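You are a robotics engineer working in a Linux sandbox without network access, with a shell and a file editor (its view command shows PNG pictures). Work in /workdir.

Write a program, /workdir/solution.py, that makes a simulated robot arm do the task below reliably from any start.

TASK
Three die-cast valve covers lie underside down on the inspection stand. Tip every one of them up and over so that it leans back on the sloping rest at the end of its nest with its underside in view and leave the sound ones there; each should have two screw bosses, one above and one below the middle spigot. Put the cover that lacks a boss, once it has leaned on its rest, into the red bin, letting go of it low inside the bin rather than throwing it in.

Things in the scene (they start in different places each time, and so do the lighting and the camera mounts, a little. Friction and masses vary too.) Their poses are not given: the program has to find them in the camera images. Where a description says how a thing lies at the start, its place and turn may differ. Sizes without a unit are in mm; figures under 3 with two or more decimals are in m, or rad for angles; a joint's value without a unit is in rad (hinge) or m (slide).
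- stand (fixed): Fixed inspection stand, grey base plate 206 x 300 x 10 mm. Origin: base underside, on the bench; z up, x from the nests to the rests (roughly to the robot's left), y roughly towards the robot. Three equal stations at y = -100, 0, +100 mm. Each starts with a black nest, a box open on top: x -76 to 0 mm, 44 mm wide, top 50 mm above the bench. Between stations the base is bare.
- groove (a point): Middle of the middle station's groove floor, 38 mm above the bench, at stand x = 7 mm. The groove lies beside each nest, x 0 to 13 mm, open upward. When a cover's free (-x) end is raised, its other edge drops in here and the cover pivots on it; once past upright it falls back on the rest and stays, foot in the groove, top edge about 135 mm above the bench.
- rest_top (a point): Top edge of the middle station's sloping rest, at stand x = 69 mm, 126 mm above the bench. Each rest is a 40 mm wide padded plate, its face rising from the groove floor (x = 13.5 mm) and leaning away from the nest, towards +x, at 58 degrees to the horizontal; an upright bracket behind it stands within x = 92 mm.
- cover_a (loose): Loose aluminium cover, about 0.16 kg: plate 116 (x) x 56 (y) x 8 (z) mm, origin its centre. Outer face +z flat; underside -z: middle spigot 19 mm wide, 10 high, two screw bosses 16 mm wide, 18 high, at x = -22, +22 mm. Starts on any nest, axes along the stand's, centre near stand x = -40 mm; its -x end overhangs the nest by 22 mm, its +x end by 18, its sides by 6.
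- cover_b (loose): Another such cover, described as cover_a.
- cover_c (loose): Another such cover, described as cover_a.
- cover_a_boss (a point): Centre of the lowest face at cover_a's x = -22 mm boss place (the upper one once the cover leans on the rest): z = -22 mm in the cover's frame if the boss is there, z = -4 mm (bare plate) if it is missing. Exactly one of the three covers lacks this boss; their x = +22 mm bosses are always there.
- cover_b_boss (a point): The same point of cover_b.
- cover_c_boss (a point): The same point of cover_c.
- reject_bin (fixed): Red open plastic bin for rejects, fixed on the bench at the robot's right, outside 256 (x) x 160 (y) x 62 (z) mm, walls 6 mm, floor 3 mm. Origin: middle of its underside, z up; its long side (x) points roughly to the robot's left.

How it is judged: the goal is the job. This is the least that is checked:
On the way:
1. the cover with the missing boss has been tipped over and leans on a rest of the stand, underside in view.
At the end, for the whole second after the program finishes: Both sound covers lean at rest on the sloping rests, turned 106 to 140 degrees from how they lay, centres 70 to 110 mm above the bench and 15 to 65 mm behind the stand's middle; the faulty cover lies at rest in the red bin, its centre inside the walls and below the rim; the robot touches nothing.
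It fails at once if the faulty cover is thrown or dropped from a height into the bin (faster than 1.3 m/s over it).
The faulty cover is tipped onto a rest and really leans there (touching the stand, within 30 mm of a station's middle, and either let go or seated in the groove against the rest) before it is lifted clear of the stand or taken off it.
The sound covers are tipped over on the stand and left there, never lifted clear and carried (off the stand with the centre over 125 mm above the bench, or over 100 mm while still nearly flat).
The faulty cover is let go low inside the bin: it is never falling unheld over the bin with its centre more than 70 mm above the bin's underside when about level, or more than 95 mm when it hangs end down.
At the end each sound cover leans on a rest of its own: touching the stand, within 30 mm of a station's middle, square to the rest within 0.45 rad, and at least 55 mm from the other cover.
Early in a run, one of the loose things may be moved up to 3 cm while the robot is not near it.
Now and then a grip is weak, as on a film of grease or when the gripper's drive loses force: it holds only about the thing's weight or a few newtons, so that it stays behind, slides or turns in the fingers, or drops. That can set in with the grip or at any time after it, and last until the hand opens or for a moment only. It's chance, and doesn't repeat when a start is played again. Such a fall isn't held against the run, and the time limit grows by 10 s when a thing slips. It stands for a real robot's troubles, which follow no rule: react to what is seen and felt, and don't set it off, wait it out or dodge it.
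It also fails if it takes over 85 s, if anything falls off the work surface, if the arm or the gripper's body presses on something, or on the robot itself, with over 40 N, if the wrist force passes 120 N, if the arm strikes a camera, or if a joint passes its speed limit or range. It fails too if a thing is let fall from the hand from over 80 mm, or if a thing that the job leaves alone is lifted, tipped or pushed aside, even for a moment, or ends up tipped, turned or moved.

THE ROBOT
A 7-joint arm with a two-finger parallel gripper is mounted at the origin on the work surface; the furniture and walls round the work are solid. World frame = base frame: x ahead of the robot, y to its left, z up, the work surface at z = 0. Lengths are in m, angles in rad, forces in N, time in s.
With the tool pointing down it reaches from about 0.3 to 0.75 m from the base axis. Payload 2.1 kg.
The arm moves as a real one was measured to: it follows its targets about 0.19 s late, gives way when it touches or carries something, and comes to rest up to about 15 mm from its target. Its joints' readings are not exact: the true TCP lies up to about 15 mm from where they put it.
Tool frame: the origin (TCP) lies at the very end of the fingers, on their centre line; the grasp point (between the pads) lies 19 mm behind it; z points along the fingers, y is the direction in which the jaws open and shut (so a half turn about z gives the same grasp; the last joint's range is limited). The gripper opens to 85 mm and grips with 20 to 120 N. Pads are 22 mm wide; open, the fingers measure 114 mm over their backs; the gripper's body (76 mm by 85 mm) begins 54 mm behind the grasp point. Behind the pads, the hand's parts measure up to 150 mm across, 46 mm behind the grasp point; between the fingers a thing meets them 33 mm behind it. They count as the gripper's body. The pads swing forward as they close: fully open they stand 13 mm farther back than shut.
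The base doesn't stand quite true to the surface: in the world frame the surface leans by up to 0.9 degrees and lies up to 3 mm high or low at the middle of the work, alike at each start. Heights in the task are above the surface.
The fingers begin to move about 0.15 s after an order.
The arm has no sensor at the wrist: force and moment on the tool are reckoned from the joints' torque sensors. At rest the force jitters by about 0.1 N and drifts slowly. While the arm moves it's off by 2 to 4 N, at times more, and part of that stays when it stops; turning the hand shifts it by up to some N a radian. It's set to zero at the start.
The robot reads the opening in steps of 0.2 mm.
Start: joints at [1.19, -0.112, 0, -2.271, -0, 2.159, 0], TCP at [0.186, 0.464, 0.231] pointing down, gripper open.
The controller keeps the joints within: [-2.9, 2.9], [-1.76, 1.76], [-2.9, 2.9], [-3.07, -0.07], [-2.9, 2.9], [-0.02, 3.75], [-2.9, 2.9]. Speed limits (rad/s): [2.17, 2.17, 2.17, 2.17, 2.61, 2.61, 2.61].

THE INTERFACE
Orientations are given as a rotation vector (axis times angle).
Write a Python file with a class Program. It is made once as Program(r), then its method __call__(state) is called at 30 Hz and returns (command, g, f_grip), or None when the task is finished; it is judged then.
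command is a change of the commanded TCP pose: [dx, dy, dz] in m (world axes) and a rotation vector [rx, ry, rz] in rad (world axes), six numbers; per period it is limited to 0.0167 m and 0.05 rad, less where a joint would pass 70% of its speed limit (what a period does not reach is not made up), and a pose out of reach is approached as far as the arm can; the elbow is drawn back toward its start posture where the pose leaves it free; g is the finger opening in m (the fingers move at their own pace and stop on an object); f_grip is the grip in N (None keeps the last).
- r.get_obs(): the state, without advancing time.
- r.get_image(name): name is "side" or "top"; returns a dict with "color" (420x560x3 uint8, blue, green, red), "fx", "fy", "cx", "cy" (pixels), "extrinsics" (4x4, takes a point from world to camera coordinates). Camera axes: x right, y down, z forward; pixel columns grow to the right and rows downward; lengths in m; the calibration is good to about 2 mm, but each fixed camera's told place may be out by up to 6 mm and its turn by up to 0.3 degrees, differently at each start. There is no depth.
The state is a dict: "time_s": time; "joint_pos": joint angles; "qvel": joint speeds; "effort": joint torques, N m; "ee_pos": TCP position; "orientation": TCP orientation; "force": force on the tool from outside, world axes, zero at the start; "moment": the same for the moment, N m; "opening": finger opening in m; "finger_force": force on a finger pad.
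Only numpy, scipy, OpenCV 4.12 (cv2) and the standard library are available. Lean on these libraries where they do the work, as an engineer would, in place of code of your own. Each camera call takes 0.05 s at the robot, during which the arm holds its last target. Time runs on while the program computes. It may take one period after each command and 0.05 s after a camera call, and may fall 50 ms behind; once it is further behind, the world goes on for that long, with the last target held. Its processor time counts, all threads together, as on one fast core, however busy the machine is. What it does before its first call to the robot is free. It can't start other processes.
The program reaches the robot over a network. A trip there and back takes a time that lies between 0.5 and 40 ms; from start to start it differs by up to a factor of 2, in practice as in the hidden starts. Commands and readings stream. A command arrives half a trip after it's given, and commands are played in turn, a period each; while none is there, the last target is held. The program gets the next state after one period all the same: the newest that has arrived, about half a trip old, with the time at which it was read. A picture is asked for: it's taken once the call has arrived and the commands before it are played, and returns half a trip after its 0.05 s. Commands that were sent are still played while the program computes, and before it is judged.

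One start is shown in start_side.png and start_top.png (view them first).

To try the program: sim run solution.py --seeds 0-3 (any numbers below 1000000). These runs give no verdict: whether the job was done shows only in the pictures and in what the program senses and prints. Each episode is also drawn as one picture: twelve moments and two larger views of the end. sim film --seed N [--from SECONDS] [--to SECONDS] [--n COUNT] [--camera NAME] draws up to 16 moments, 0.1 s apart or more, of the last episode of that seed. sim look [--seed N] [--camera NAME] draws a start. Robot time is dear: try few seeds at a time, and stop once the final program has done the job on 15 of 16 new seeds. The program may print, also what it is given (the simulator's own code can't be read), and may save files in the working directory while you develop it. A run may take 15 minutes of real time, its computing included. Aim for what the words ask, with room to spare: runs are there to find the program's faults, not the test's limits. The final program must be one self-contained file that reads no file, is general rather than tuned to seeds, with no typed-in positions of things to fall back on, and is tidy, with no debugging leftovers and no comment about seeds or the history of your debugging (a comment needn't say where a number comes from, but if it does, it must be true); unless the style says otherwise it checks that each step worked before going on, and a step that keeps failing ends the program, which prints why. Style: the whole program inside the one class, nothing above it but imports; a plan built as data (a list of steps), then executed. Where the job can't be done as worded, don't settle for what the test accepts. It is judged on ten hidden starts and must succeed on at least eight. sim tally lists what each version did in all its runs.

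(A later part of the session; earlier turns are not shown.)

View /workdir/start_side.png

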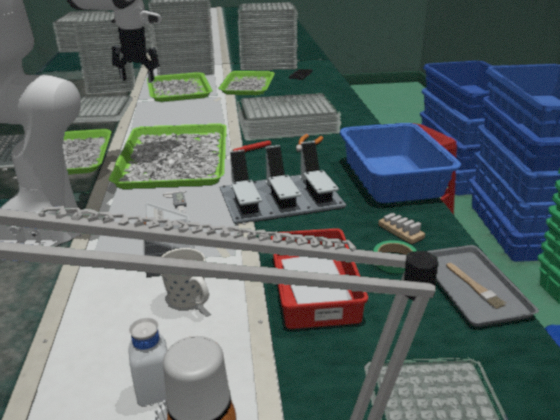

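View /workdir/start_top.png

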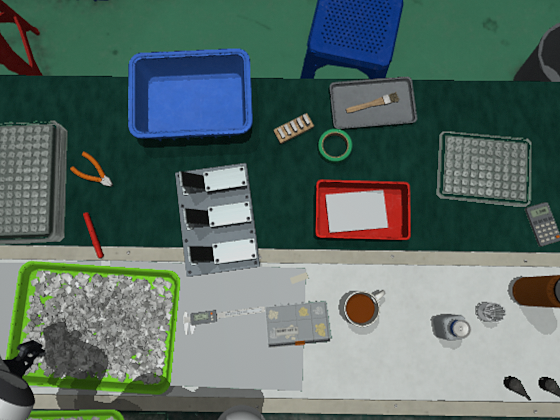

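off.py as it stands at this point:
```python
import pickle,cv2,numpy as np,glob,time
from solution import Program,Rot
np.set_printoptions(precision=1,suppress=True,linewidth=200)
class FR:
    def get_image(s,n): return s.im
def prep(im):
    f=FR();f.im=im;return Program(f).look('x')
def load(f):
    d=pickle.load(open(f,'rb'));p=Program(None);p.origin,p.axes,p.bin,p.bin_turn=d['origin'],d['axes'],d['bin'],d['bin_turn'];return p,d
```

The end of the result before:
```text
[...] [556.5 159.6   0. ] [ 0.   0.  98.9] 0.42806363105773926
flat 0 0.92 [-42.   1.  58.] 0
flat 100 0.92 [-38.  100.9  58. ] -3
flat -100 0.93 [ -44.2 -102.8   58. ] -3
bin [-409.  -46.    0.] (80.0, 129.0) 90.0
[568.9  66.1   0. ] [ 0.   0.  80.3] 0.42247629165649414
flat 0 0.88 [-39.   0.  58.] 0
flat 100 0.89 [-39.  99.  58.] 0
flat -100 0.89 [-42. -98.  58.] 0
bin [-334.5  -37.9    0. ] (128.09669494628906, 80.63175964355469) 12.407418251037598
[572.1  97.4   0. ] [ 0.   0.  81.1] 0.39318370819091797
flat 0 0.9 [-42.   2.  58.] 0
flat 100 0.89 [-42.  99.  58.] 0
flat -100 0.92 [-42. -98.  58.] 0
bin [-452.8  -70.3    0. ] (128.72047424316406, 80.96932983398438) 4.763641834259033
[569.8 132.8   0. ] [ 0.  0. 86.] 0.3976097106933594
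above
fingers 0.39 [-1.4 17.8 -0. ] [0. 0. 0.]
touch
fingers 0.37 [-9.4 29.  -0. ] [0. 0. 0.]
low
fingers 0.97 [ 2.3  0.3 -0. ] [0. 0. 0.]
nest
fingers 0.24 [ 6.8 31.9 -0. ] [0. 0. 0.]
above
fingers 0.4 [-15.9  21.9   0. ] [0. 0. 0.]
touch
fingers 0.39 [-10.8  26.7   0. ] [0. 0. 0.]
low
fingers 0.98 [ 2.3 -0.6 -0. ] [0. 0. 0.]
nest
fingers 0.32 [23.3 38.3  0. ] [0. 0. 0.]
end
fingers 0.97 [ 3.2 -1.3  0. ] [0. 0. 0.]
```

```bash
cd /workdir; cat solution.py devtail.py > dev.py; sim run dev.py --seeds 1-3
```

```text
seed 1: ran (60.03 s, 0.12 s of it while the program computed)
  peaks (forces smoothed over 0.04 s; joint_speed as a share of its limit): {'wrist_N': 19.23, 'joint_speed': 0.72}
  printed:
    flat 0 0.91 [-42.   0.  58.] 0
    flat 100 0.92 [-44. 102.  58.] 0
    flat -100 0.91 [-41. -97.  58.] 0
    bin [-486.04931641  115.26165771    0.        ] (80.40040588378906, 128.80555725097656) 76.71513366699219
    fingers 0.87 [8.1 5.8 0. ] [ 0.   0.  -1.2]
    flat 0 0.91 [-39.  -3.  58.] 0
    fingers 0.97 [2.  0.4 0. ] [-8.1 -5.8 -1.2]
    flat 100 0.93 [-40. 100.  58.] 0
    fingers 0.52 [  0.6 -35.9  -0. ] [-8.1 -5.8 -1.7]
    flat -100 0.92 [-40. -98.  58.] 0
    29.8 s: could not tip the cover at y = -100: nothing felt under the hand
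    flat -100 0.93 [ -45.3 -104.7   58. ] -3
    fingers 0.96 [ 2.7 -0.3 -0. ] [-8.1 -5.8 -1.1]
    release [-485.67087302  115.69065634    2.17208392] 0.054731
    Done.
    r5565_1596 yaw 98.9 q2min -1.41 q4 -2.75 -1.29
seed 2: ran (54.04 s, 0.38 s of it while the program computed)
  peaks (forces smoothed over 0.04 s; joint_speed as a share of its limit): {'wrist_N': 9.63, 'joint_speed': 0.72}
  printed:
    flat 0 0.9 [-43.   1.  58.] 0
    flat 100 0.9 [-42. 102.  58.] 0
    flat -100 0.91 [-42. -99.  58.] 0
    bin [-316.93099976  -88.82757568    0.        ] (129.38487243652344, 81.79979705810547) 4.763641834259033
    fingers 0.97 [ 4.1 -1.3 -0. ] [ 0.   0.  -0.9]
    flat 0 0.92 [-40.  -2.  58.] 0
    fingers 0.97 [0. 0. 0.] [-4.1  1.3 -0.9]
    flat 100 0.91 [-39. 100.  58.] 0
    fingers 0.41 [ 12.1 -16.8  -0. ] [-4.1  1.3 -1.3]
    flat -100 0.91 [ -40. -101.   58.] 0
    fingers 0.96 [-0. -1.  0.] [-4.1  1.3 -0.6]
    release [-317.18057793  -86.69972514    2.41078221] 0.054731
    Done.
    r5545_702 yaw 82.0 q2min -1.21 q4 -2.85 -1.70
seed 3: ran (54.11 s, 0.31 s of it while the program computed)
  peaks (forces smoothed over 0.04 s; joint_speed as a share of its limit): {'wrist_N': 7.21, 'joint_speed': 0.75}
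  printed:
    flat 0 0.9 [-41.9  -2.1  58. ] 3
    flat 100 0.89 [-46.   99.7  58. ] 3
    flat -100 0.92 [ -40. -100.   58.] 0
    bin [-417.23074341  -42.15383911    0.        ] (81.58431243896484, 129.4366455078125) 78.69007110595703
    fingers 0.97 [-2.1  2.6  0. ] [ 0.   0.  -1.7]
    flat 0 0.91 [-39.  -2.  58.] 0
    fingers 0.96 [-1.4 -0.2  0. ] [ 2.1 -2.6 -1.6]
    flat 100 0.88 [-41. 100.  58.] 0
    fingers 0.4 [ -3.5 -11.3  -0. ] [ 2.1 -2.6 -2.1]
    flat -100 0.91 [-40. -99.  58.] 0
    fingers 0.98 [0. 0. 0.] [ 2.1 -2.6 -1.3]
    release [-415.77664308  -40.7623263     3.06859894] 0.054731
    Done.
    r5436_553 yaw 91.7 q2min -1.32 q4 -2.86 -1.47
seed 1 drawn, picture: /workdir/pics/film_10_1.png
seed 2 drawn, picture: /workdir/pics/film_10_2.png
seed 3 drawn, picture: /workdir/pics/film_10_3.png
3 run
```

View /workdir/pics/film_10_1.png

```bash
cd /workdir; cat > s2.py <<'E'
from off import *
import sys
rows=[]
for f in sys.argv[1:]:
    p,d=load(f);ims=d['ims']
    k=[i for i,m in enumerate(ims) if m[0]=='side'][0]
    c=[]
    for i in(k-1,k):
        im=prep(ims[i][1])
        g=np.dstack([-p.grid(150,75,.5)[...,1]*-1,p.grid(150,75,.5)[...,0],p.grid(150,75,.5,-4)[...,2]])
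        c.append(p.sample(im,g@p.LEAN.as_matrix().T+p.LEANING,'color'))
    u,v=p.pixels(im,p.LEANING).astype(int)
    c.append(cv2.resize(im['color'][v-30:v+30,u-60:u+60],(600,301),interpolation=cv2.INTER_CUBIC))
    rows.append(cv2.hconcat(c))
cv2.imwrite('z.png',cv2.vconcat(rows))
E
python3 s2.py d/r*.pkl
cat > lg.py <<'E'
from off import *
import sys
p,d=load(sys.argv[1]);S=p.axes.as_matrix()
for l in d['log'][::int(sys.argv[4])]:
    if float(sys.argv[2])<=l['time_s']<=float(sys.argv[3]):print('%.2f'%l['time_s'],l['here'],(l['ee_pos']-l['ref'])@S*1e3,(l['cmd']-l['ref'])@S*1e3,l['force']@S,'%.1f %.1f'%(l['opening']*1e3,l['finger_force']),'%.2f'%abs(l['qvel']).max())
E
python3 lg.py d/r5565_1596.pkl 0 60 9
```

View /workdir/z.png

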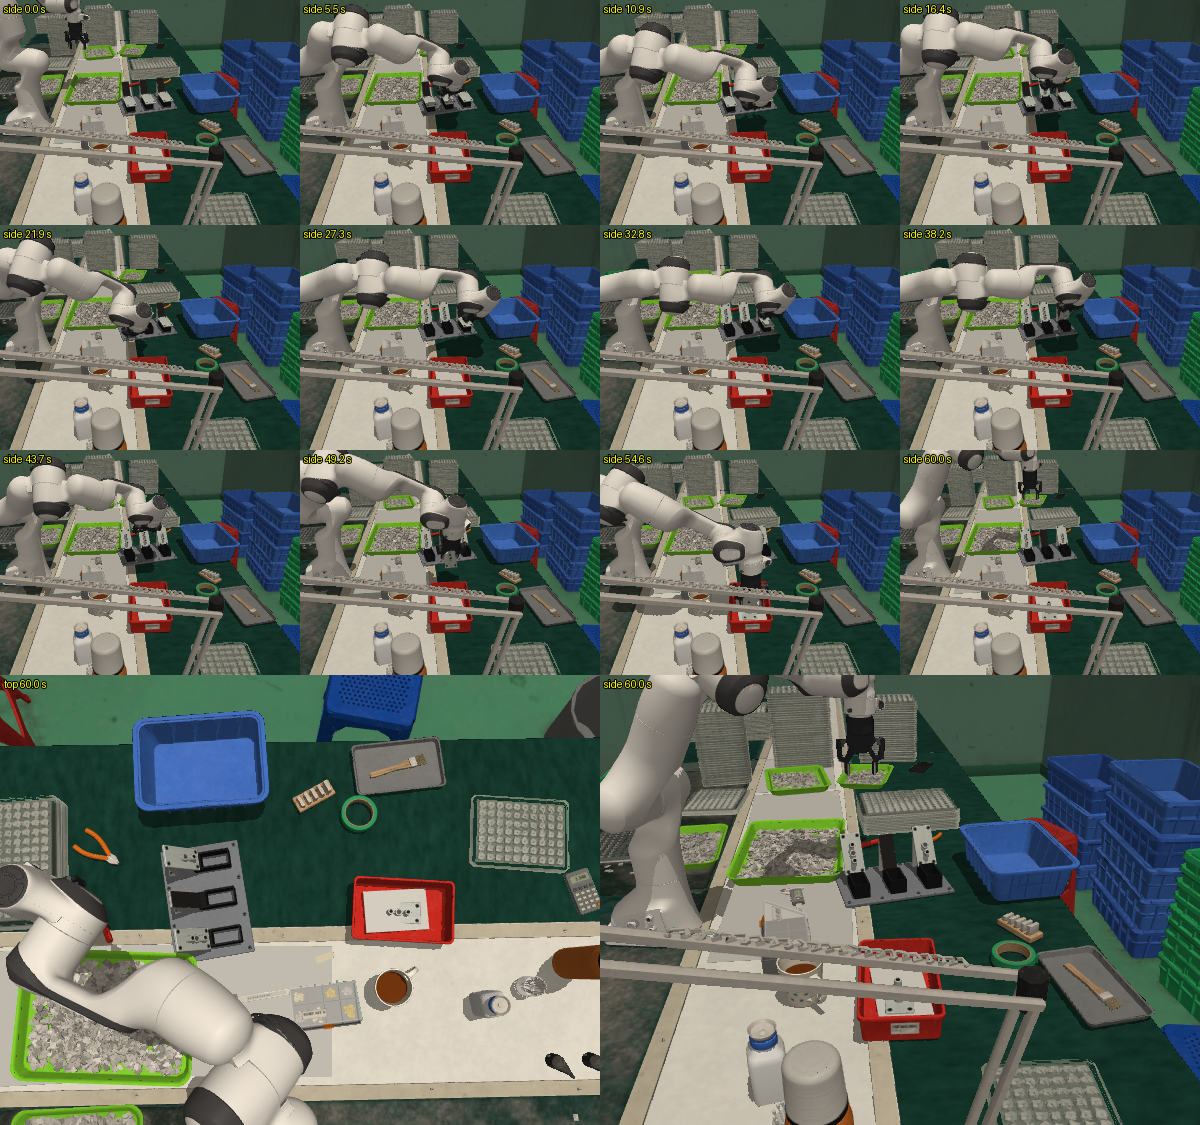

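```text
0.00 [186.6 464.4 232. ] [0. 0. 0.] [0. 0. 0.] [0. 0. 0.] 85.4 0.0 0.00
0.48 [357.8 317.9 232.1] [11.4  4.   0.4] [-0.4  0.  -0. ] [0.5 0.1 0.1] 71.7 0.0 0.03
0.78 [344.5 307.9 229. ] [32.4  7.4 -1.5] [-3.7  1.2  1.1] [ 2.5  0.7 -1.1] 30.2 0.0 0.30
1.08 [302.  287.6 228.2] [44.1  8.4 -0.7] [-4.5  3.7  1.4] [ 1.1 -0.5  0.7] 30.0 0.0 0.53
1.38 [239.4 263.8 227.1] [51.3 12.1  0.5] [-4.2  5.1  1.3] [ 1.5 -0.7  1.6] 30.0 0.0 0.81
1.68 [161.3 236.3 224.4] [53.2 16.   0.4] [-2.7  5.6  1.6] [ 1.  -0.9 -1.4] 30.0 0.0 1.07
1.98 [ 77.6 207.1 222.6] [53.5 19.8  1.2] [-1.6  5.   1.5] [ 1.2 -1.4  0.5] 30.0 0.0 1.23
2.28 [ -1.8 182.5 218.3] [25.3 51.4  5.4] [-3.3  1.4  2.5] [ 1.7  0.1 -1.7] 30.0 0.0 1.22
2.58 [-35.8 129.8 214.8] [ 4.7 72.8 18.3] [-0.7 -9.2 -1.9] [-0.1 -1.4 -1.8] 30.0 0.0 1.45
2.88 [-37.7  84.3 187.7] [ 9.5 67.7 38.3] [ -4.8 -22.5  -2.9] [ 1.3  0.  -2.3] 30.0 0.0 1.53
3.18 [-54.8  43.7 171.7] [-4.8 43.7 57.9] [ -0.5 -27.9 -18.5] [ 1.2 -2.1  0.5] 30.0 0.0 0.95
3.48 [-50.6  34.9 116. ] [-0.6 34.9 20.4] [ -1.6 -33.3 -12.9] [ 1.2 -2.5 -2.5] 30.0 0.0 0.66
3.78 [-47.   27.1 102.9] [ 3.  27.1  7.9] [ -4.7 -42.2 -14.9] [ 3.1 -2.3 -4.3] 30.0 0.0 0.18
4.08 [-49.4  16.9 103.3] [ 0.6 16.9 14.1] [ -4.  -47.6 -12.5] [ 3.2 -1.4 -3.3] 30.0 0.0 0.13
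4.38 [-49.2  12.2  98.1] [ 0.8 12.2 16.4] [ -4.5 -52.  -12.5] [ 3.1 -0.4 -3.5] 30.0 0.0 0.16
4.68 [-49.1   8.7  91.7] [ 0.9  8.7 17.5] [ -4.9 -55.2 -12.5] [ 1.7 -0.2 -2.9] 30.0 0.0 0.13
4.98 [-48.6   5.8  85.8] [ 1.4  5.8 19.2] [ -5.7 -57.2 -12.5] [ 0.4 -0.7 -1.6] 30.0 0.0 0.10
5.28 [-48.5   3.8  79.9] [ 1.5  3.8 20.7] [ -6.4 -58.5 -12.5] [ 2.  -1.7 -0.7] 30.0 0.0 0.09
5.58 [-49.    2.5  72.7] [ 1.   2.5 21. ] [ -6.7 -59.3 -12.5] [ 1.2 -1.2  0.1] 30.0 0.0 0.08
5.88 [-49.3   1.6  65.3] [ 0.7  1.6 21.1] [ -6.9 -59.8 -12.5] [ 1.  -0.5 -0.3] 30.0 0.0 0.07
6.18 [-46.9  -4.1  73.2] [ 27.    7.8 -10.3] [ -8.2 -57.5 -13.3] [ 1.2  0.7 -2.8] 30.0 0.0 0.17
6.48 [-85.4 -21.4  90.8] [42.2 17.4 10.7] [-12.9 -59.2 -16.5] [ 1.4 -3.1 -2.7] 30.0 0.0 0.67
6.78 [-137.9  -41.5   89.6] [-7.9 -1.5  9.6] [ -4.5 -58.4 -21.6] [-0.3 -2.1 -0.7] 30.0 0.0 0.27
7.08 [-117.1  -36.6   76.9] [ 5.1 -3.4 -3.2] [ -9.2 -56.9 -17.2] [ 0.4 -3.6 -1.8] 30.0 0.0 0.06
7.45 [-122.9  -33.2   79.9] [  7.1 -33.2  -5.1] [ -8.7 -51.2 -17.2] [ 1.4 -2.4 -1.8] 30.0 0.0 0.30
7.82 [-133.2    0.9   84.5] [-11.    1.2  -0.5] [ -7.  -51.9 -16.8] [ 0.  -2.8 -0.5] 30.0 0.0 0.12
8.12 [-108.6   -0.8   87.2] [-51.9   1.9   2.2] [ -5.1 -52.  -18.2] [-1.3 -2.  -0.2] 30.0 0.0 0.39
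8.42 [-41.6  -3.1  84.8] [ 7.4 -0.1 -0.2] [-10.2 -51.4 -17.4] [ 3.  -1.5 -2.4] 30.0 0.0 0.15
8.72 [-47.6  -3.2  86. ] [ 1.4 -0.2  8.5] [-11.2 -51.5 -17.5] [ 1.4 -0.8 -1.4] 30.0 0.0 0.08
9.02 [-51.3  -0.6  81.1] [-2.3  2.4 11.1] [ -8.7 -53.  -17.5] [ 1.2 -1.1 -1.4] 30.0 0.0 0.05
9.32 [-49.9  -0.3  74.3] [-0.9  2.7 11.8] [ -8.7 -54.3 -17.5] [ 1.7 -1.3 -0.7] 30.0 0.0 0.05
9.62 [-50.4   0.2  67.1] [-1.4  3.2 12.1] [ -7.9 -55.9 -17.5] [ 1.6 -1.8 -0.2] 30.0 0.0 0.04
9.92 [-49.4  -0.7  67.1] [  1.8   2.3 -14.9] [ -8.1 -56.1 -17.6] [ 1.2 -0.9 -1.1] 30.0 0.0 0.02
10.22 [-58.   -7.9  77.9] [46.  -4.9 -4.1] [-12.1 -53.  -15.1] [ 1.4 -3.4 -2.2] 30.0 0.0 0.25
10.52 [-121.6   -3.9   83.5] [ 4.3 -0.9 33.4] [-11.  -54.1 -17.3] [ 0.9 -3.3  0.4] 30.0 0.0 0.24
10.82 [-130.5    4.4   47.3] [-5.5  7.4 20.3] [ -6.5 -57.9 -22.4] [ 0.4 -3.  -1.7] 30.0 0.0 0.27
11.12 [-120.1   -1.2   26.2] [ 4.9  1.8 -0.8] [-12.5 -58.7 -19.8] [ 2.2 -3.  -3.2] 30.0 0.0 0.06
11.48 [-126.6   -5.3   27.1] [-7.3 -2.3  0.3] [-10.  -56.5 -20.1] [ 0.1 -2.5 -2.5] 30.0 0.0 0.01
11.78 [-119.6   -3.1   26.2] [-17.8  -0.1  -0.1] [ -6.5 -56.8 -19.9] [-0.9 -2.  -3.5] 30.0 0.0 0.11
12.08 [-97.5  -4.1  25. ] [-6.5 -1.1 -1. ] [ -6.8 -56.1 -19.2] [-1.2 -2.2 -1.7] 30.0 0.0 0.11
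12.38 [-89.6  -4.2  24.8] [ 1.4 -1.2 -4.2] [ -8.  -55.5 -18.6] [-0.8 -1.9 -1.5] 30.0 0.0 0.01
12.68 [-89.9  -5.9  27.8] [  1.6  -2.9 -16.7] [ -8.6 -53.9 -15.8] [ 0.5 -1.2 -1.6] 30.0 0.3 0.06
12.98 [-90.8 -10.5  47.5] [ -3.7  -7.5 -23. ] [ -8.6 -49.5 -13.5] [-0.3 -2.7 -3.2] 30.0 0.3 0.15
13.28 [-84.9  -8.1  76.4] [-14.2  -5.1 -23.3] [ -7.4 -47.6 -11.7] [ 1.3 -2.6 -2.3] 30.0 0.3 0.19
13.58 [-63.7  -6.6 106.8] [-20.9  -3.6 -15.1] [ -6.8 -46.2 -11.5] [ 0.1 -2.4 -2.8] 30.0 0.4 0.16
13.88 [-35.    0.3 128.2] [-23.9   3.3  -2.4] [ -5.3 -48.9 -13.1] [ 1.4 -2.4 -4. ] 30.0 0.2 0.15
14.18 [ -3.2   0.  133.3] [-17.5   3.    3.3] [ -4.4 -50.3 -14.3] [ 0.7 -3.1 -2. ] 30.0 0.0 0.19
14.48 [ 22.7  -0.5 132.7] [-5.4  2.5  5.8] [ -6.5 -51.3 -16.1] [ 1.1 -0.4 -3. ] 30.0 0.0 0.11
14.78 [ 30.8  -0.8 129.5] [0.7 2.2 3.2] [ -6.8 -52.3 -17.7] [ 1.3 -1.7 -2.1] 30.0 0.0 0.04
15.08 [ 31.1  -1.3 128. ] [1.6 1.7 1.7] [ -7.2 -52.9 -18. ] [ 1.4 -1.3 -1.9] 30.0 0.0 0.02
15.38 [ 26.   -1.9 126.6] [47.4 -0.2 -3.4] [ -9.3 -52.8 -17.4] [ 2.5 -1.6 -2.4] 30.0 0.0 0.07
15.68 [-38.4  -2.6 128.9] [46.2 -2.5 -5.7] [-12.5 -51.6 -15.9] [ 2.4 -1.6 -2.6] 30.0 0.0 0.56
15.98 [-98.5   1.  135.2] [-8.5  1.   0.2] [ -4.1 -52.7 -16.8] [-0.2  0.5 -2.3] 30.0 0.0 0.06
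16.35 [-89.2   1.8 134. ] [ 15.2 -34.2  17. ] [ -8.4 -51.3 -17.3] [ 0.8 -1.2 -1. ] 30.0 0.0 0.06
16.65 [-110.9   47.   110.2] [ 15.9 -45.1  21.3] [ -8.7 -46.6 -18.9] [ 2.3 -1.9 -1.3] 30.0 0.0 0.66
16.95 [-131.6  101.    86.9] [-1.6  1.   1.9] [ -6.7 -50.3 -18.9] [ 0.4  0.1 -2.9] 30.0 0.0 0.24
17.31 [-125.6  102.1   85.1] [-31.5   2.1   0.1] [ -9.  -51.4 -18.4] [ 0.3 -1.4 -1.6] 30.0 0.0 0.08
17.61 [-79.1  99.3  83.8] [-29.1  -0.7  -1.2] [ -2.6 -50.3 -17.7] [ 0.9 -1.9 -1.9] 30.0 0.0 0.48
17.91 [-40.8 102.3  83.5] [9.2 2.3 1.9] [-11.5 -52.1 -17.8] [ 2.7 -2.8 -1. ] 30.0 0.0 0.11
18.21 [-51.  102.8  80.5] [-1.   2.8  6.3] [ -8.7 -53.3 -17.8] [ 0.8 -1.7 -0.6] 30.0 0.0 0.06
18.51 [-51.6 103.1  73.9] [-1.6  3.1  7.2] [ -7.5 -54.9 -17.8] [ 0.4 -0.6 -0.5] 30.0 0.0 0.08
18.81 [-49.5 103.3  65.9] [0.5 3.3 6.7] [ -8.3 -56.3 -17.8] [-0.  -2.2 -1.5] 30.0 0.0 0.08
19.11 [-49.6 101.3  66.9] [  7.3   1.3 -15.1] [ -8.4 -56.  -17.2] [-1.6 -1.4 -2.1] 30.0 0.0 0.06
19.41 [-64.5  95.4  77. ] [47.3 -4.6 -5. ] [-12.2 -53.1 -14.7] [ 0.6 -3.1 -3.2] 30.0 0.0 0.38
19.71 [-128.    98.    79.1] [-1.3 -2.  33.7] [ -9.8 -53.6 -16.8] [-1.4 -0.6 -0.5] 30.0 0.0 0.29
20.01 [-129.8  106.9   42.4] [-3.8  6.9 15.4] [ -6.8 -58.2 -21.6] [-0.  -1.7 -2.9] 30.0 0.0 0.30
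20.31 [-122.   100.7   27.4] [4.  0.7 0.4] [-12.  -57.9 -20.3] [ 1.  -1.2 -3.5] 30.0 0.0 0.06
20.68 [-126.7   97.8   27.7] [-6.5 -2.2  0.9] [-10.3 -55.9 -20.7] [ 0.4 -2.  -2.8] 30.0 0.0 0.01
20.98 [-121.4  100.4   26.3] [-18.6   0.4  -0. ] [ -6.2 -56.4 -20.5] [-0.7 -2.5 -2.4] 30.0 0.0 0.13
21.27 [-100.   100.4   24.1] [-8.1  0.4 -1.9] [ -5.5 -56.7 -19. ] [ 0.6 -2.6 -3. ] 30.0 0.0 0.12
21.57 [-91.5  99.5  24.4] [ 0.4 -0.5 -3.7] [ -6.4 -56.3 -18.4] [ 0.4 -2.1 -1.4] 30.0 0.0 0.02
21.88 [-90.8  97.8  26.9] [  1.4  -2.2 -15.4] [ -7.1 -55.1 -15.9] [ 0.8 -1.9 -2.3] 30.0 0.3 0.07
22.18 [-91.2  92.1  43.9] [ -2.8  -7.9 -23.4] [ -7.3 -50.3 -12.9] [ 0.9 -1.8 -3.8] 30.0 0.2 0.21
22.48 [-85.3  94.4  74.5] [-12.1  -5.6 -22.1] [ -6.9 -48.2 -12.3] [ 0.4 -2.4 -2.9] 30.0 0.3 0.28
22.77 [-65.9  95.7 104.9] [-19.5  -4.3 -15.2] [ -6.6 -46.5 -12.5] [ 0.4 -3.4 -1.8] 30.0 0.3 0.28
23.07 [-36.5 101.  126.8] [-22.1   1.   -3.4] [ -6.2 -47.7 -13.7] [ 2.7 -1.6 -0.8] 30.0 0.2 0.20
23.38 [ -7.3 103.5 134.5] [-19.3   3.5   4.2] [ -4.6 -50.1 -15.9] [-0.4 -2.1 -1.3] 30.0 0.0 0.23
23.68 [ 20.  103.1 132.3] [-7.2  3.1  5.1] [ -6.1 -51.5 -16.9] [ 1.2 -2.7 -2.1] 30.0 0.0 0.15
23.98 [ 31.1 102.2 130.4] [1.  2.2 4. ] [ -7.  -52.3 -19. ] [ 0.7 -3.1 -2.3] 30.0 0.0 0.05
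24.27 [ 31.1 101.9 128.1] [1.  1.9 1.8] [ -7.3 -53.1 -19.3] [ 0.7 -2.1 -1.8] 30.0 0.0 0.02
24.57 [ 28.3 101.6 126.6] [41.3  1.6 -2.8] [ -8.6 -53.3 -18.8] [ 2.4 -2.3 -2.1] 30.0 0.0 0.07
24.88 [-26.6  98.5 128.1] [53.8 -1.5 -6.2] [-13.9 -51.9 -17. ] [ 0.4 -2.6 -1.2] 30.0 0.0 0.63
25.18 [-93.4  98.7 135.2] [-3.4 -1.3  0.2] [ -7.8 -51.4 -18.3] [-0.4 -3.  -0.2] 30.0 0.0 0.12
25.54 [-87.8  98.8 134.7] [ 6.2 18.9  4.7] [-10.  -51.8 -18.2] [ 1.7 -2.  -1.6] 30.0 0.0 0.07
25.84 [-100.4   72.1  129.1] [ 5.6 52.1 14.1] [ -7.8 -56.3 -19.7] [ 2.  -1.6 -2.1] 30.0 0.0 0.63
26.14 [-111.2    4.9  119.1] [ 8.8 54.9 21.6] [ -8.5 -58.  -23.8] [ 1.   0.7 -2.9] 30.0 0.0 1.03
26.44 [-121.5  -62.1  100.7] [ 7.5 32.7 14.4] [ -9.8 -58.8 -24.7] [ 0.3 -1.6 -2. ] 30.0 0.0 1.02
26.74 [-127.2  -99.4   84.9] [ 2.8  0.6 -0.1] [-11.  -57.  -22.4] [-0.1 -2.4 -1.3] 30.0 0.0 0.36
27.10 [-129.7 -103.8   81.4] [-35.5  -4.7  -3.6] [ -9.8 -54.8 -20.2] [-1.4 -2.1 -2. ] 30.0 0.0 0.10
27.40 [ -81.1 -101.5   84.2] [-31.1  -3.5  -0.8] [ -3.8 -54.5 -21.1] [ 1.7 -2.2 -3.2] 30.0 0.0 0.49
27.70 [-41.8 -98.4  81.9] [ 8.2 -0.4  0.2] [-12.1 -54.9 -20.9] [ 1.6 -2.  -1.4] 30.0 0.0 0.04
28.00 [-55.8 -97.6  79.2] [-5.8  0.4  5.1] [ -6.5 -55.  -20.9] [ 1.8 -2.3 -1.6] 30.0 0.0 0.04
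28.30 [-51.5 -95.9  71.4] [-1.5  2.1  4.7] [ -6.5 -56.4 -20.9] [ 1.1 -3.6 -2.5] 30.0 0.0 0.06
28.60 [-50.3 -96.4  66.5] [-0.3  1.6  7.3] [ -6.7 -57.  -20.9] [-1.3 -1.9  1.7] 30.0 1.9 0.00
28.90 [-50.2 -96.5  66.2] [-0.2  1.5 14.6] [ -6.6 -57.6 -20.9] [-1.3 -1.2  4.7] 30.0 3.5 0.01
29.20 [-49.7 -97.3  66. ] [ 0.3  0.7 21.9] [ -6.9 -57.8 -20.9] [-1.3 -0.8  8.2] 30.0 5.4 0.03
29.50 [-49.3 -97.9  65.8] [ 0.7  0.1 29.1] [ -7.3 -57.7 -20.9] [-1.4  0.6 12.1] 30.0 7.2 0.02
29.80 [-49.  -98.6  65.5] [ 0.2 -0.  -0.2] [ -7.3 -57.6 -20.9] [-2.   1.7 15.5] 30.0 9.0 0.02
30.10 [-49.  -99.1  66.2] [ 14.9  -0.5 -13.9] [ -8.5 -57.3 -20.1] [1.8 0.  5.4] 30.0 3.8 0.01
30.40 [ -66.2 -102.6   69.1] [ 11.5  -4.1 -47.7] [-11.4 -55.5 -10.9] [ 3.1 -3.4 -3.6] 30.0 0.0 0.22
30.70 [ -80.3 -104.5  113.3] [ -2.7  -6.  -43. ] [ -7.7 -53.8  -7.8] [ 1.6 -2.1 -2.9] 30.0 0.0 0.23
31.00 [ -76.4 -105.   151.3] [  1.6  -6.5 -18.1] [ -9.2 -52.4  -7.1] [ 0.6 -2.8 -1.6] 30.0 0.0 0.10
31.30 [ -83.6 -101.8  153.3] [24.7 -2.4 33.2] [ -8.7 -52.9  -7.7] [ 0.1 -1.6 -0.6] 30.0 0.0 0.12
31.60 [-120.5  -96.6  102.8] [ 9.5  3.4 17.8] [ -9.1 -55.5 -11.8] [ 1.3 -0.  -1.2] 30.0 0.0 0.35
31.97 [-129.7 -100.4   73.5] [ -7.8   0.1 -11.5] [ -8.5 -55.2  -4.2] [ 2.1 -0.6 -2.5] 30.0 0.0 0.08
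32.27 [-109.  -102.6   80.3] [-50.1   1.9  -4.7] [ -5.1 -54.6  -5.7] [-2.2 -0.9 -1.1] 30.0 0.0 0.24
32.57 [ -47.6 -106.1   77.6] [ 7.6 -1.3 -6.5] [ -9.7 -54.   -5.5] [ 2.3 -0.8 -2.7] 30.0 0.0 0.13
32.87 [ -54.8 -106.3   78.3] [ 0.5 -1.6  1.6] [-10.3 -53.3  -5.5] [ 0.7 -1.3 -1.5] 30.0 0.0 0.09
33.17 [ -57.4 -102.9   73.7] [-2.1  1.8  4.5] [ -7.8 -54.7  -5.5] [ 0.6 -0.8 -1.1] 30.0 0.0 0.06
33.47 [ -56.2 -102.3   67.2] [-1.   2.5  5.5] [ -7.9 -56.   -5.5] [ 0.5 -0.6 -1.2] 30.0 0.0 0.04
33.77 [ -56.1 -102.5   66.1] [  1.4   2.2 -15.9] [ -7.7 -56.4  -5.2] [ 0.2  0.1 -0.3] 30.0 0.6 0.01
34.07 [ -64.4 -108.6   73.5] [46.  -3.8 -8.5] [-11.7 -54.   -0.7] [ 1.8 -2.  -2.4] 30.0 0.0 0.17
34.37 [-128.3 -104.8   80.2] [ 3.8 -0.1 30.2] [-10.5 -55.   -2.6] [-1.6 -1.3  0.4] 30.0 0.0 0.31
34.67 [-135.8  -98.7   44.1] [-4.6  6.  17.1] [ -6.6 -57.9  -7.4] [ 0.4 -0.9 -1.9] 30.0 0.0 0.29
34.97 [-126.7 -102.3   21.7] [ 4.6  2.4 -5.3] [-12.5 -59.5  -1.4] [ 0.8 -2.2 -2. ] 30.0 0.0 0.07
35.27 [-133.1 -107.3   25.4] [-1.8 -2.6 -1.6] [ -9.8 -56.8  -1. ] [ 2.1 -1.7 -1.2] 30.0 0.0 0.02
35.57 [-133.2 -107.7   25.8] [-2.  -2.9 -1.2] [ -8.5 -54.9  -0.3] [ 1.8 -1.2 -1.3] 30.0 0.0 0.01
35.93 [-132.1 -107.5   26. ] [-5.2 -2.8 -0.8] [ -8.2 -53.4   0.1] [ 1.6 -1.2 -0.7] 30.0 0.0 0.01
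36.23 [-124.5 -104.7   26.2] [-14.4   0.   -0.2] [ -6.9 -53.8   0.3] [ 1.3 -0.9 -1. ] 30.0 0.0 0.09
36.53 [-105.7 -103.9   25.6] [-8.2  0.8 -0.4] [ -6.3 -54.6   0.5] [ 0.4 -1.9 -3.1] 30.0 0.0 0.15
36.83 [ -95.8 -103.8   25. ] [ 1.2  0.9 -3.2] [ -7.6 -55.1   1.1] [-0.8 -1.8 -2.3] 30.0 0.1 0.02
37.13 [ -96.4 -105.1   27.8] [ -0.1  -0.4 -14.5] [ -7.6 -54.8   3.1] [-0.4 -1.7 -3.9] 30.0 0.4 0.04
37.43 [ -94.9 -109.1   45.6] [ -5.   -4.4 -21.5] [ -7.7 -51.9   5.2] [ 0.4 -3.2 -4.4] 30.0 0.3 0.11
37.73 [ -87.4 -109.8   72.7] [-13.7  -5.  -23.3] [ -6.4 -49.4   6.8] [ 0.9 -2.4 -3.8] 30.0 0.4 0.15
38.03 [ -67.5 -107.9  102.9] [-20.7  -3.2 -17. ] [ -5.7 -48.2   7.6] [ 1.3 -2.5 -3.3] 30.0 0.4 0.17
38.33 [ -39.6 -102.   126. ] [-24.9   2.7  -4.2] [ -3.8 -50.6   6.4] [-1.6 -3.5 -3.3] 30.0 0.2 0.19
38.63 [  -6.  -102.5  132.8] [-17.9   2.2   2.4] [ -3.4 -51.5   5.4] [-0.  -3.5 -1.9] 30.0 0.0 0.16
38.93 [  20.6 -102.7  132.7] [-6.5  2.   5.5] [ -5.4 -52.4   3.7] [ 0.8 -3.  -1.7] 30.0 0.0 0.10
39.23 [  30.2 -102.9  129.4] [0.1 1.9 3.1] [ -5.5 -53.2   2.2] [ 1.4 -2.5 -1. ] 30.0 0.0 0.05
39.53 [  31.5 -103.2  127.6] [1.4 1.5 1.3] [ -6.3 -53.8   2.1] [ 1.2 -2.3 -0.9] 30.0 0.0 0.01
39.83 [  28.3 -103.5  127.1] [41.3 -0.5 -2.3] [ -7.4 -53.8   2.2] [ 2.9 -1.5 -2.2] 30.0 0.0 0.04
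40.13 [ -27.9 -104.9  129.1] [52.6 -4.5 -5.2] [-12.2 -51.9   3.5] [ 2.9 -2.  -1.6] 30.0 0.0 0.51
40.43 [-96.7 -99.4 136.2] [-6.7  0.6  1.2] [ -4.1 -53.2   2.2] [ 0.8 -1.  -1.4] 30.0 0.0 0.10
40.80 [-85.8 -99.7 136.6] [ 10.1 -14.4 -18.2] [ -8.5 -52.7   2.2] [ 2.3 -2.3 -2.1] 30.0 0.0 0.01
41.10 [-98.1 -88.  162.3] [ 13.8 -42.9 -46.8] [ -8.3 -45.7   6.9] [ 1.5 -3.2 -3. ] 30.0 0.0 0.50
41.40 [-121.3  -41.7  230.6] [  5.3 -33.3 -28. ] [ -5.7 -44.6   3. ] [ 0.7  0.  -1. ] 30.0 0.0 0.62
41.70 [-131.6   -5.5  267.2] [-1.6 -5.5 -2.8] [ -5.4 -46.2   3.5] [ 0.8 -0.2 -1.3] 30.0 0.0 0.20
42.12 [-128.5    0.4  270.8] [-0.7  0.4  3.1] [ -6.5 -47.3   3.2] [ 0.6 -2.  -0.8] 30.0 0.0 0.01
42.42 [-123.4    4.4  265.3] [-26.1   4.4  30.3] [ -5.1 -49.1   1.3] [ 0.7 -1.6  0.2] 59.3 0.0 0.19
42.73 [-84.9   2.7 224.7] [-37.9   2.7  43.7] [ -3.8 -49.2  -0.8] [-0.7 -1.4 -2.9] 85.0 0.0 0.61
43.02 [-29.8   4.3 168.5] [-25.3   4.3  33. ] [ -5.4 -50.4  -1.2] [ 1.2 -0.8 -1.4] 85.0 0.0 0.54
43.33 [  4.4   5.6 130. ] [-2.8  5.6  7.1] [ -5.7 -52.4  -1.3] [ 1.6 -1.9 -3.1] 85.0 0.0 0.21
43.62 [  9.4   3.5 123.1] [2.2 3.5 0.2] [ -7.6 -54.6  -0.9] [ 0.9 -2.9 -3. ] 85.0 0.0 0.04
43.92 [  8.3   2.3 122.4] [ 1.1  2.3 -0.5] [ -8.1 -55.7  -0.5] [ 0.2 -3.  -2.5] 85.0 0.0 0.03
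44.23 [  7.5   1.7 121.7] [ 0.3  1.7 -1.1] [ -8.2 -56.7   0.3] [ 0.5 -2.7 -2.3] 85.0 0.0 0.02
44.52 [  7.4   1.1 122. ] [-7.4  1.1  6.8] [ -8.  -57.1   0.4] [ 0.4 -2.5 -2.7] 85.0 0.0 0.02
44.83 [ 15.2  -1.3 111.8] [-19.8  -1.3  16.7] [ -4.2 -56.1  -1.5] [-0.7 -2.6 -3. ] 85.0 0.0 0.21
45.12 [40.3 -0.  89.3] [-10.9  -0.   10.4] [ -4.3 -56.3  -1.6] [-0.1 -1.5 -2.2] 85.0 0.0 0.21
45.49 [53.3  0.2 75.8] [ 0.1  0.2 -1.1] [ -4.8 -56.5  -0.7] [ 0.7 -3.5 -1.6] 85.0 0.0 0.01
45.79 [53.4 -0.8 76.3] [ 0.2 -0.8 -0.6] [ -4.8 -56.   -0.6] [-1.  -4.5 -1.3] 57.2 0.6 0.08
46.09 [52.9 -1.4 76.8] [-0.3 -1.4 -0.1] [ -4.5 -55.1  -0.7] [-0.5 -2.7 -1.6] 54.7 62.8 0.02
46.46 [53.  -1.3 76.9] [ 0.6 -1.3 -6.1] [ -4.4 -54.5  -0.7] [-0.6 -2.4 -1.6] 54.7 62.8 0.01
46.76 [53.5 -2.4 80. ] [ 14.9  -2.4 -22.7] [ -5.6 -53.4   5.3] [ 0.9 -2.8 -4.7] 54.7 62.9 0.07
47.06 [ 36.2  -3.9 102.2] [22.  -3.9 -7. ] [ -9.9 -50.7   7.2] [ 1.8 -2.  -3.2] 54.7 62.9 0.27
47.42 [  4.9   0.8 107. ] [-2.2  0.8 -2.9] [ -5.7 -52.1   7.2] [-0.3 -0.7 -4.6] 54.7 62.9 0.03
47.72 [  4.8   0.8 107.7] [14.4  0.8 -1.9] [ -7.8 -52.3   7.5] [ 0.3 -1.3 -4.4] 54.7 62.9 0.04
48.02 [-12.2  -1.6 110.8] [32.9 -1.6  2.1] [-11.2 -51.2   6.1] [ 2.4 -2.9 -2.4] 54.7 62.9 0.13
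48.32 [-54.9  -1.1 110.6] [41.4 -5.7  2.6] [-11.8 -51.2   5.4] [ 1.4 -2.2 -2.8] 54.7 62.9 0.15
48.62 [-108.7    5.6  109.4] [ 49.4 -16.6   1.4] [-13.5 -49.3   5.4] [ 2.2 -0.9 -4.5] 54.7 63.0 0.26
48.92 [-177.2   23.8  109.9] [ 50.5 -18.1   1.9] [-13.  -48.3   4.9] [ 0.9 -2.4 -2.3] 54.7 63.0 0.29
49.22 [-246.7   46.4  107.9] [ 53.  -16.   -0.1] [-14.3 -48.7   5.5] [ 3.1 -2.2 -2.3] 54.7 63.0 0.25
49.52 [-319.5   67.9  107.9] [ 49.7 -14.2  -0.1] [-14.7 -48.8   5.6] [-0.4 -1.6 -2.6] 54.7 63.0 0.28
49.82 [-387.7   87.6  107.9] [ 43.4 -12.   -0.1] [-15.  -48.9   5.6] [-0.2 -1.8 -1. ] 54.7 63.1 0.30
50.12 [-447.3  105.9  109. ] [33.7 -7.9  1. ] [-15.  -49.6   5.1] [ 1.5 -0.5 -1.4] 54.7 63.1 0.27
50.42 [-488.4  121.6  107.4] [-2.3  6.3 29.6] [-13.5 -52.3   1.8] [ 1.4 -1.   0.4] 54.7 63.1 0.29
50.72 [-489.5  122.2   75.9] [-3.4  6.9 14.7] [-12.1 -54.1   0.9] [ 0.2 -0.8 -0.4] 54.7 63.1 0.30
51.02 [-486.5  119.9   60.7] [-0.4  4.6  0.7] [-13.3 -55.4   2.3] [ 2.  -3.  -0.6] 54.7 63.1 0.08
51.32 [-488.2  119.5   60.8] [-2.2  4.2  0.8] [-11.4 -58.2   1.8] [ 1.7 -2.3 -1.3] 54.7 63.1 0.04
51.74 [-485.5  116.2   59.5] [0.6 0.9 4.2] [-12.2 -58.1   1.9] [ 1.9 -1.5 -2. ] 54.7 63.1 0.03
52.04 [-485.9  117.    54.1] [0.1 1.7 9.2] [-12.  -59.2   1.9] [ 1.5 -2.  -2.1] 54.7 63.1 0.09
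52.34 [-485.   116.7   44.2] [1.1 1.4 9.8] [-12.7 -59.8   1.9] [ 0.4 -2.1 -1.9] 54.7 63.1 0.10
52.64 [-484.9  116.3   35. ] [ 1.2  1.  11.2] [-13.3 -60.1   1.9] [ 1.3 -1.7 -1.1] 54.7 63.1 0.09
52.94 [-485.5  116.8   25.1] [ 0.5  1.5 11.8] [-13.4 -60.9   1.9] [ 2.  -0.9 -1.2] 54.7 63.1 0.08
53.24 [-485.8  116.7   14.8] [ 0.3  1.4 12. ] [-13.4 -61.6   1.9] [ 2.4 -1.5 -1.3] 54.7 63.1 0.08
53.54 [-485.6  115.7    4.4] [ 0.5  0.5 12.1] [-13.7 -61.6   1.9] [ 2.7 -0.8 -1. ] 54.7 63.1 0.07
53.84 [-486.8  114.8    3. ] [-0.8 -0.5  0.9] [-13.2 -61.2   1.4] [1.7 0.1 0.4] 64.1 0.0 0.03
54.14 [-488.8  113.7    4.5] [-2.7 -1.6  2.3] [-11.4 -60.2  -0.1] [ 1.6  0.1 -0. ] 68.0 0.0 0.01
54.44 [-488.5  112.6    5.3] [ -2.4  -2.6 -26.6] [-11.  -59.4  -0.1] [ 1.   0.6 -0.6] 68.0 0.0 0.05
54.74 [-487.9  103.3   41.4] [ -1.9 -12.  -63.9] [-10.9 -54.1   7.2] [ 1.1 -2.7 -3.2] 68.0 0.0 0.47
55.04 [-492.1  106.7  125.1] [ -6.1  -8.6 -24.4] [ -8.4 -53.5   3.9] [ 1.8 -1.8 -0.5] 68.0 0.0 0.34
55.34 [-489.3  109.2  153.2] [-15.3  -4.6   1.5] [ -8.4 -53.3   1.7] [ 2.8 -1.4 -0.5] 68.0 0.0 0.04
55.64 [-470.9  106.4  151. ] [-38.1  -2.5  -6.5] [ -5.8 -52.3   3.8] [ 2.1 -1.4 -0.5] 68.0 0.0 0.20
55.94 [-418.4   99.9  161.1] [-52.6  -0.8  -6. ] [ -5.6 -50.9   2.8] [ 2.  -1.8 -0.8] 68.0 0.0 0.39
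56.24 [-342.3   91.2  173. ] [-63.6   1.   -6.3] [ -5.4 -49.8   1.9] [ 0.9 -2.2  1.3] 68.0 0.0 0.43
56.54 [-248.5   83.   187.1] [-69.4   4.8  -6.4] [ -5.6 -50.1   1. ] [-0.3 -2.5 -1.6] 68.0 0.0 0.48
56.84 [-147.5   75.2  200.7] [-72.    9.6  -7.5] [ -4.7 -51.8   0.8] [ 0.3 -0.5  0.8] 68.0 0.0 0.41
57.14 [-41.9  68.  210.4] [-65.   14.2 -11.7] [ -5.6 -54.5   2.8] [ 1.6 -1.4 -1.9] 68.0 0.0 0.65
57.44 [ 48.5  54.7 220.5] [-59.8  11.2 -13.7] [ -3.4 -55.1   4.9] [ 1.9 -1.4  0.7] 68.0 0.0 1.40
57.74 [130.2  43.2 242.7] [-42.5   7.5  -0.6] [ -3.9 -54.6   0.6] [ 3.3 -3.1  0.4] 68.0 0.0 0.97
58.04 [184.6  36.9 251. ] [-26.2   5.7   2.4] [ -2.6 -55.4  -0.8] [3.1 0.1 0.5] 68.0 0.0 0.55
58.34 [216.6  32.5 250.2] [-3.4  2.5  0.2] [ -3.6 -55.6   0.7] [ 4.1 -1.6 -0.7] 68.0 0.0 0.23
```

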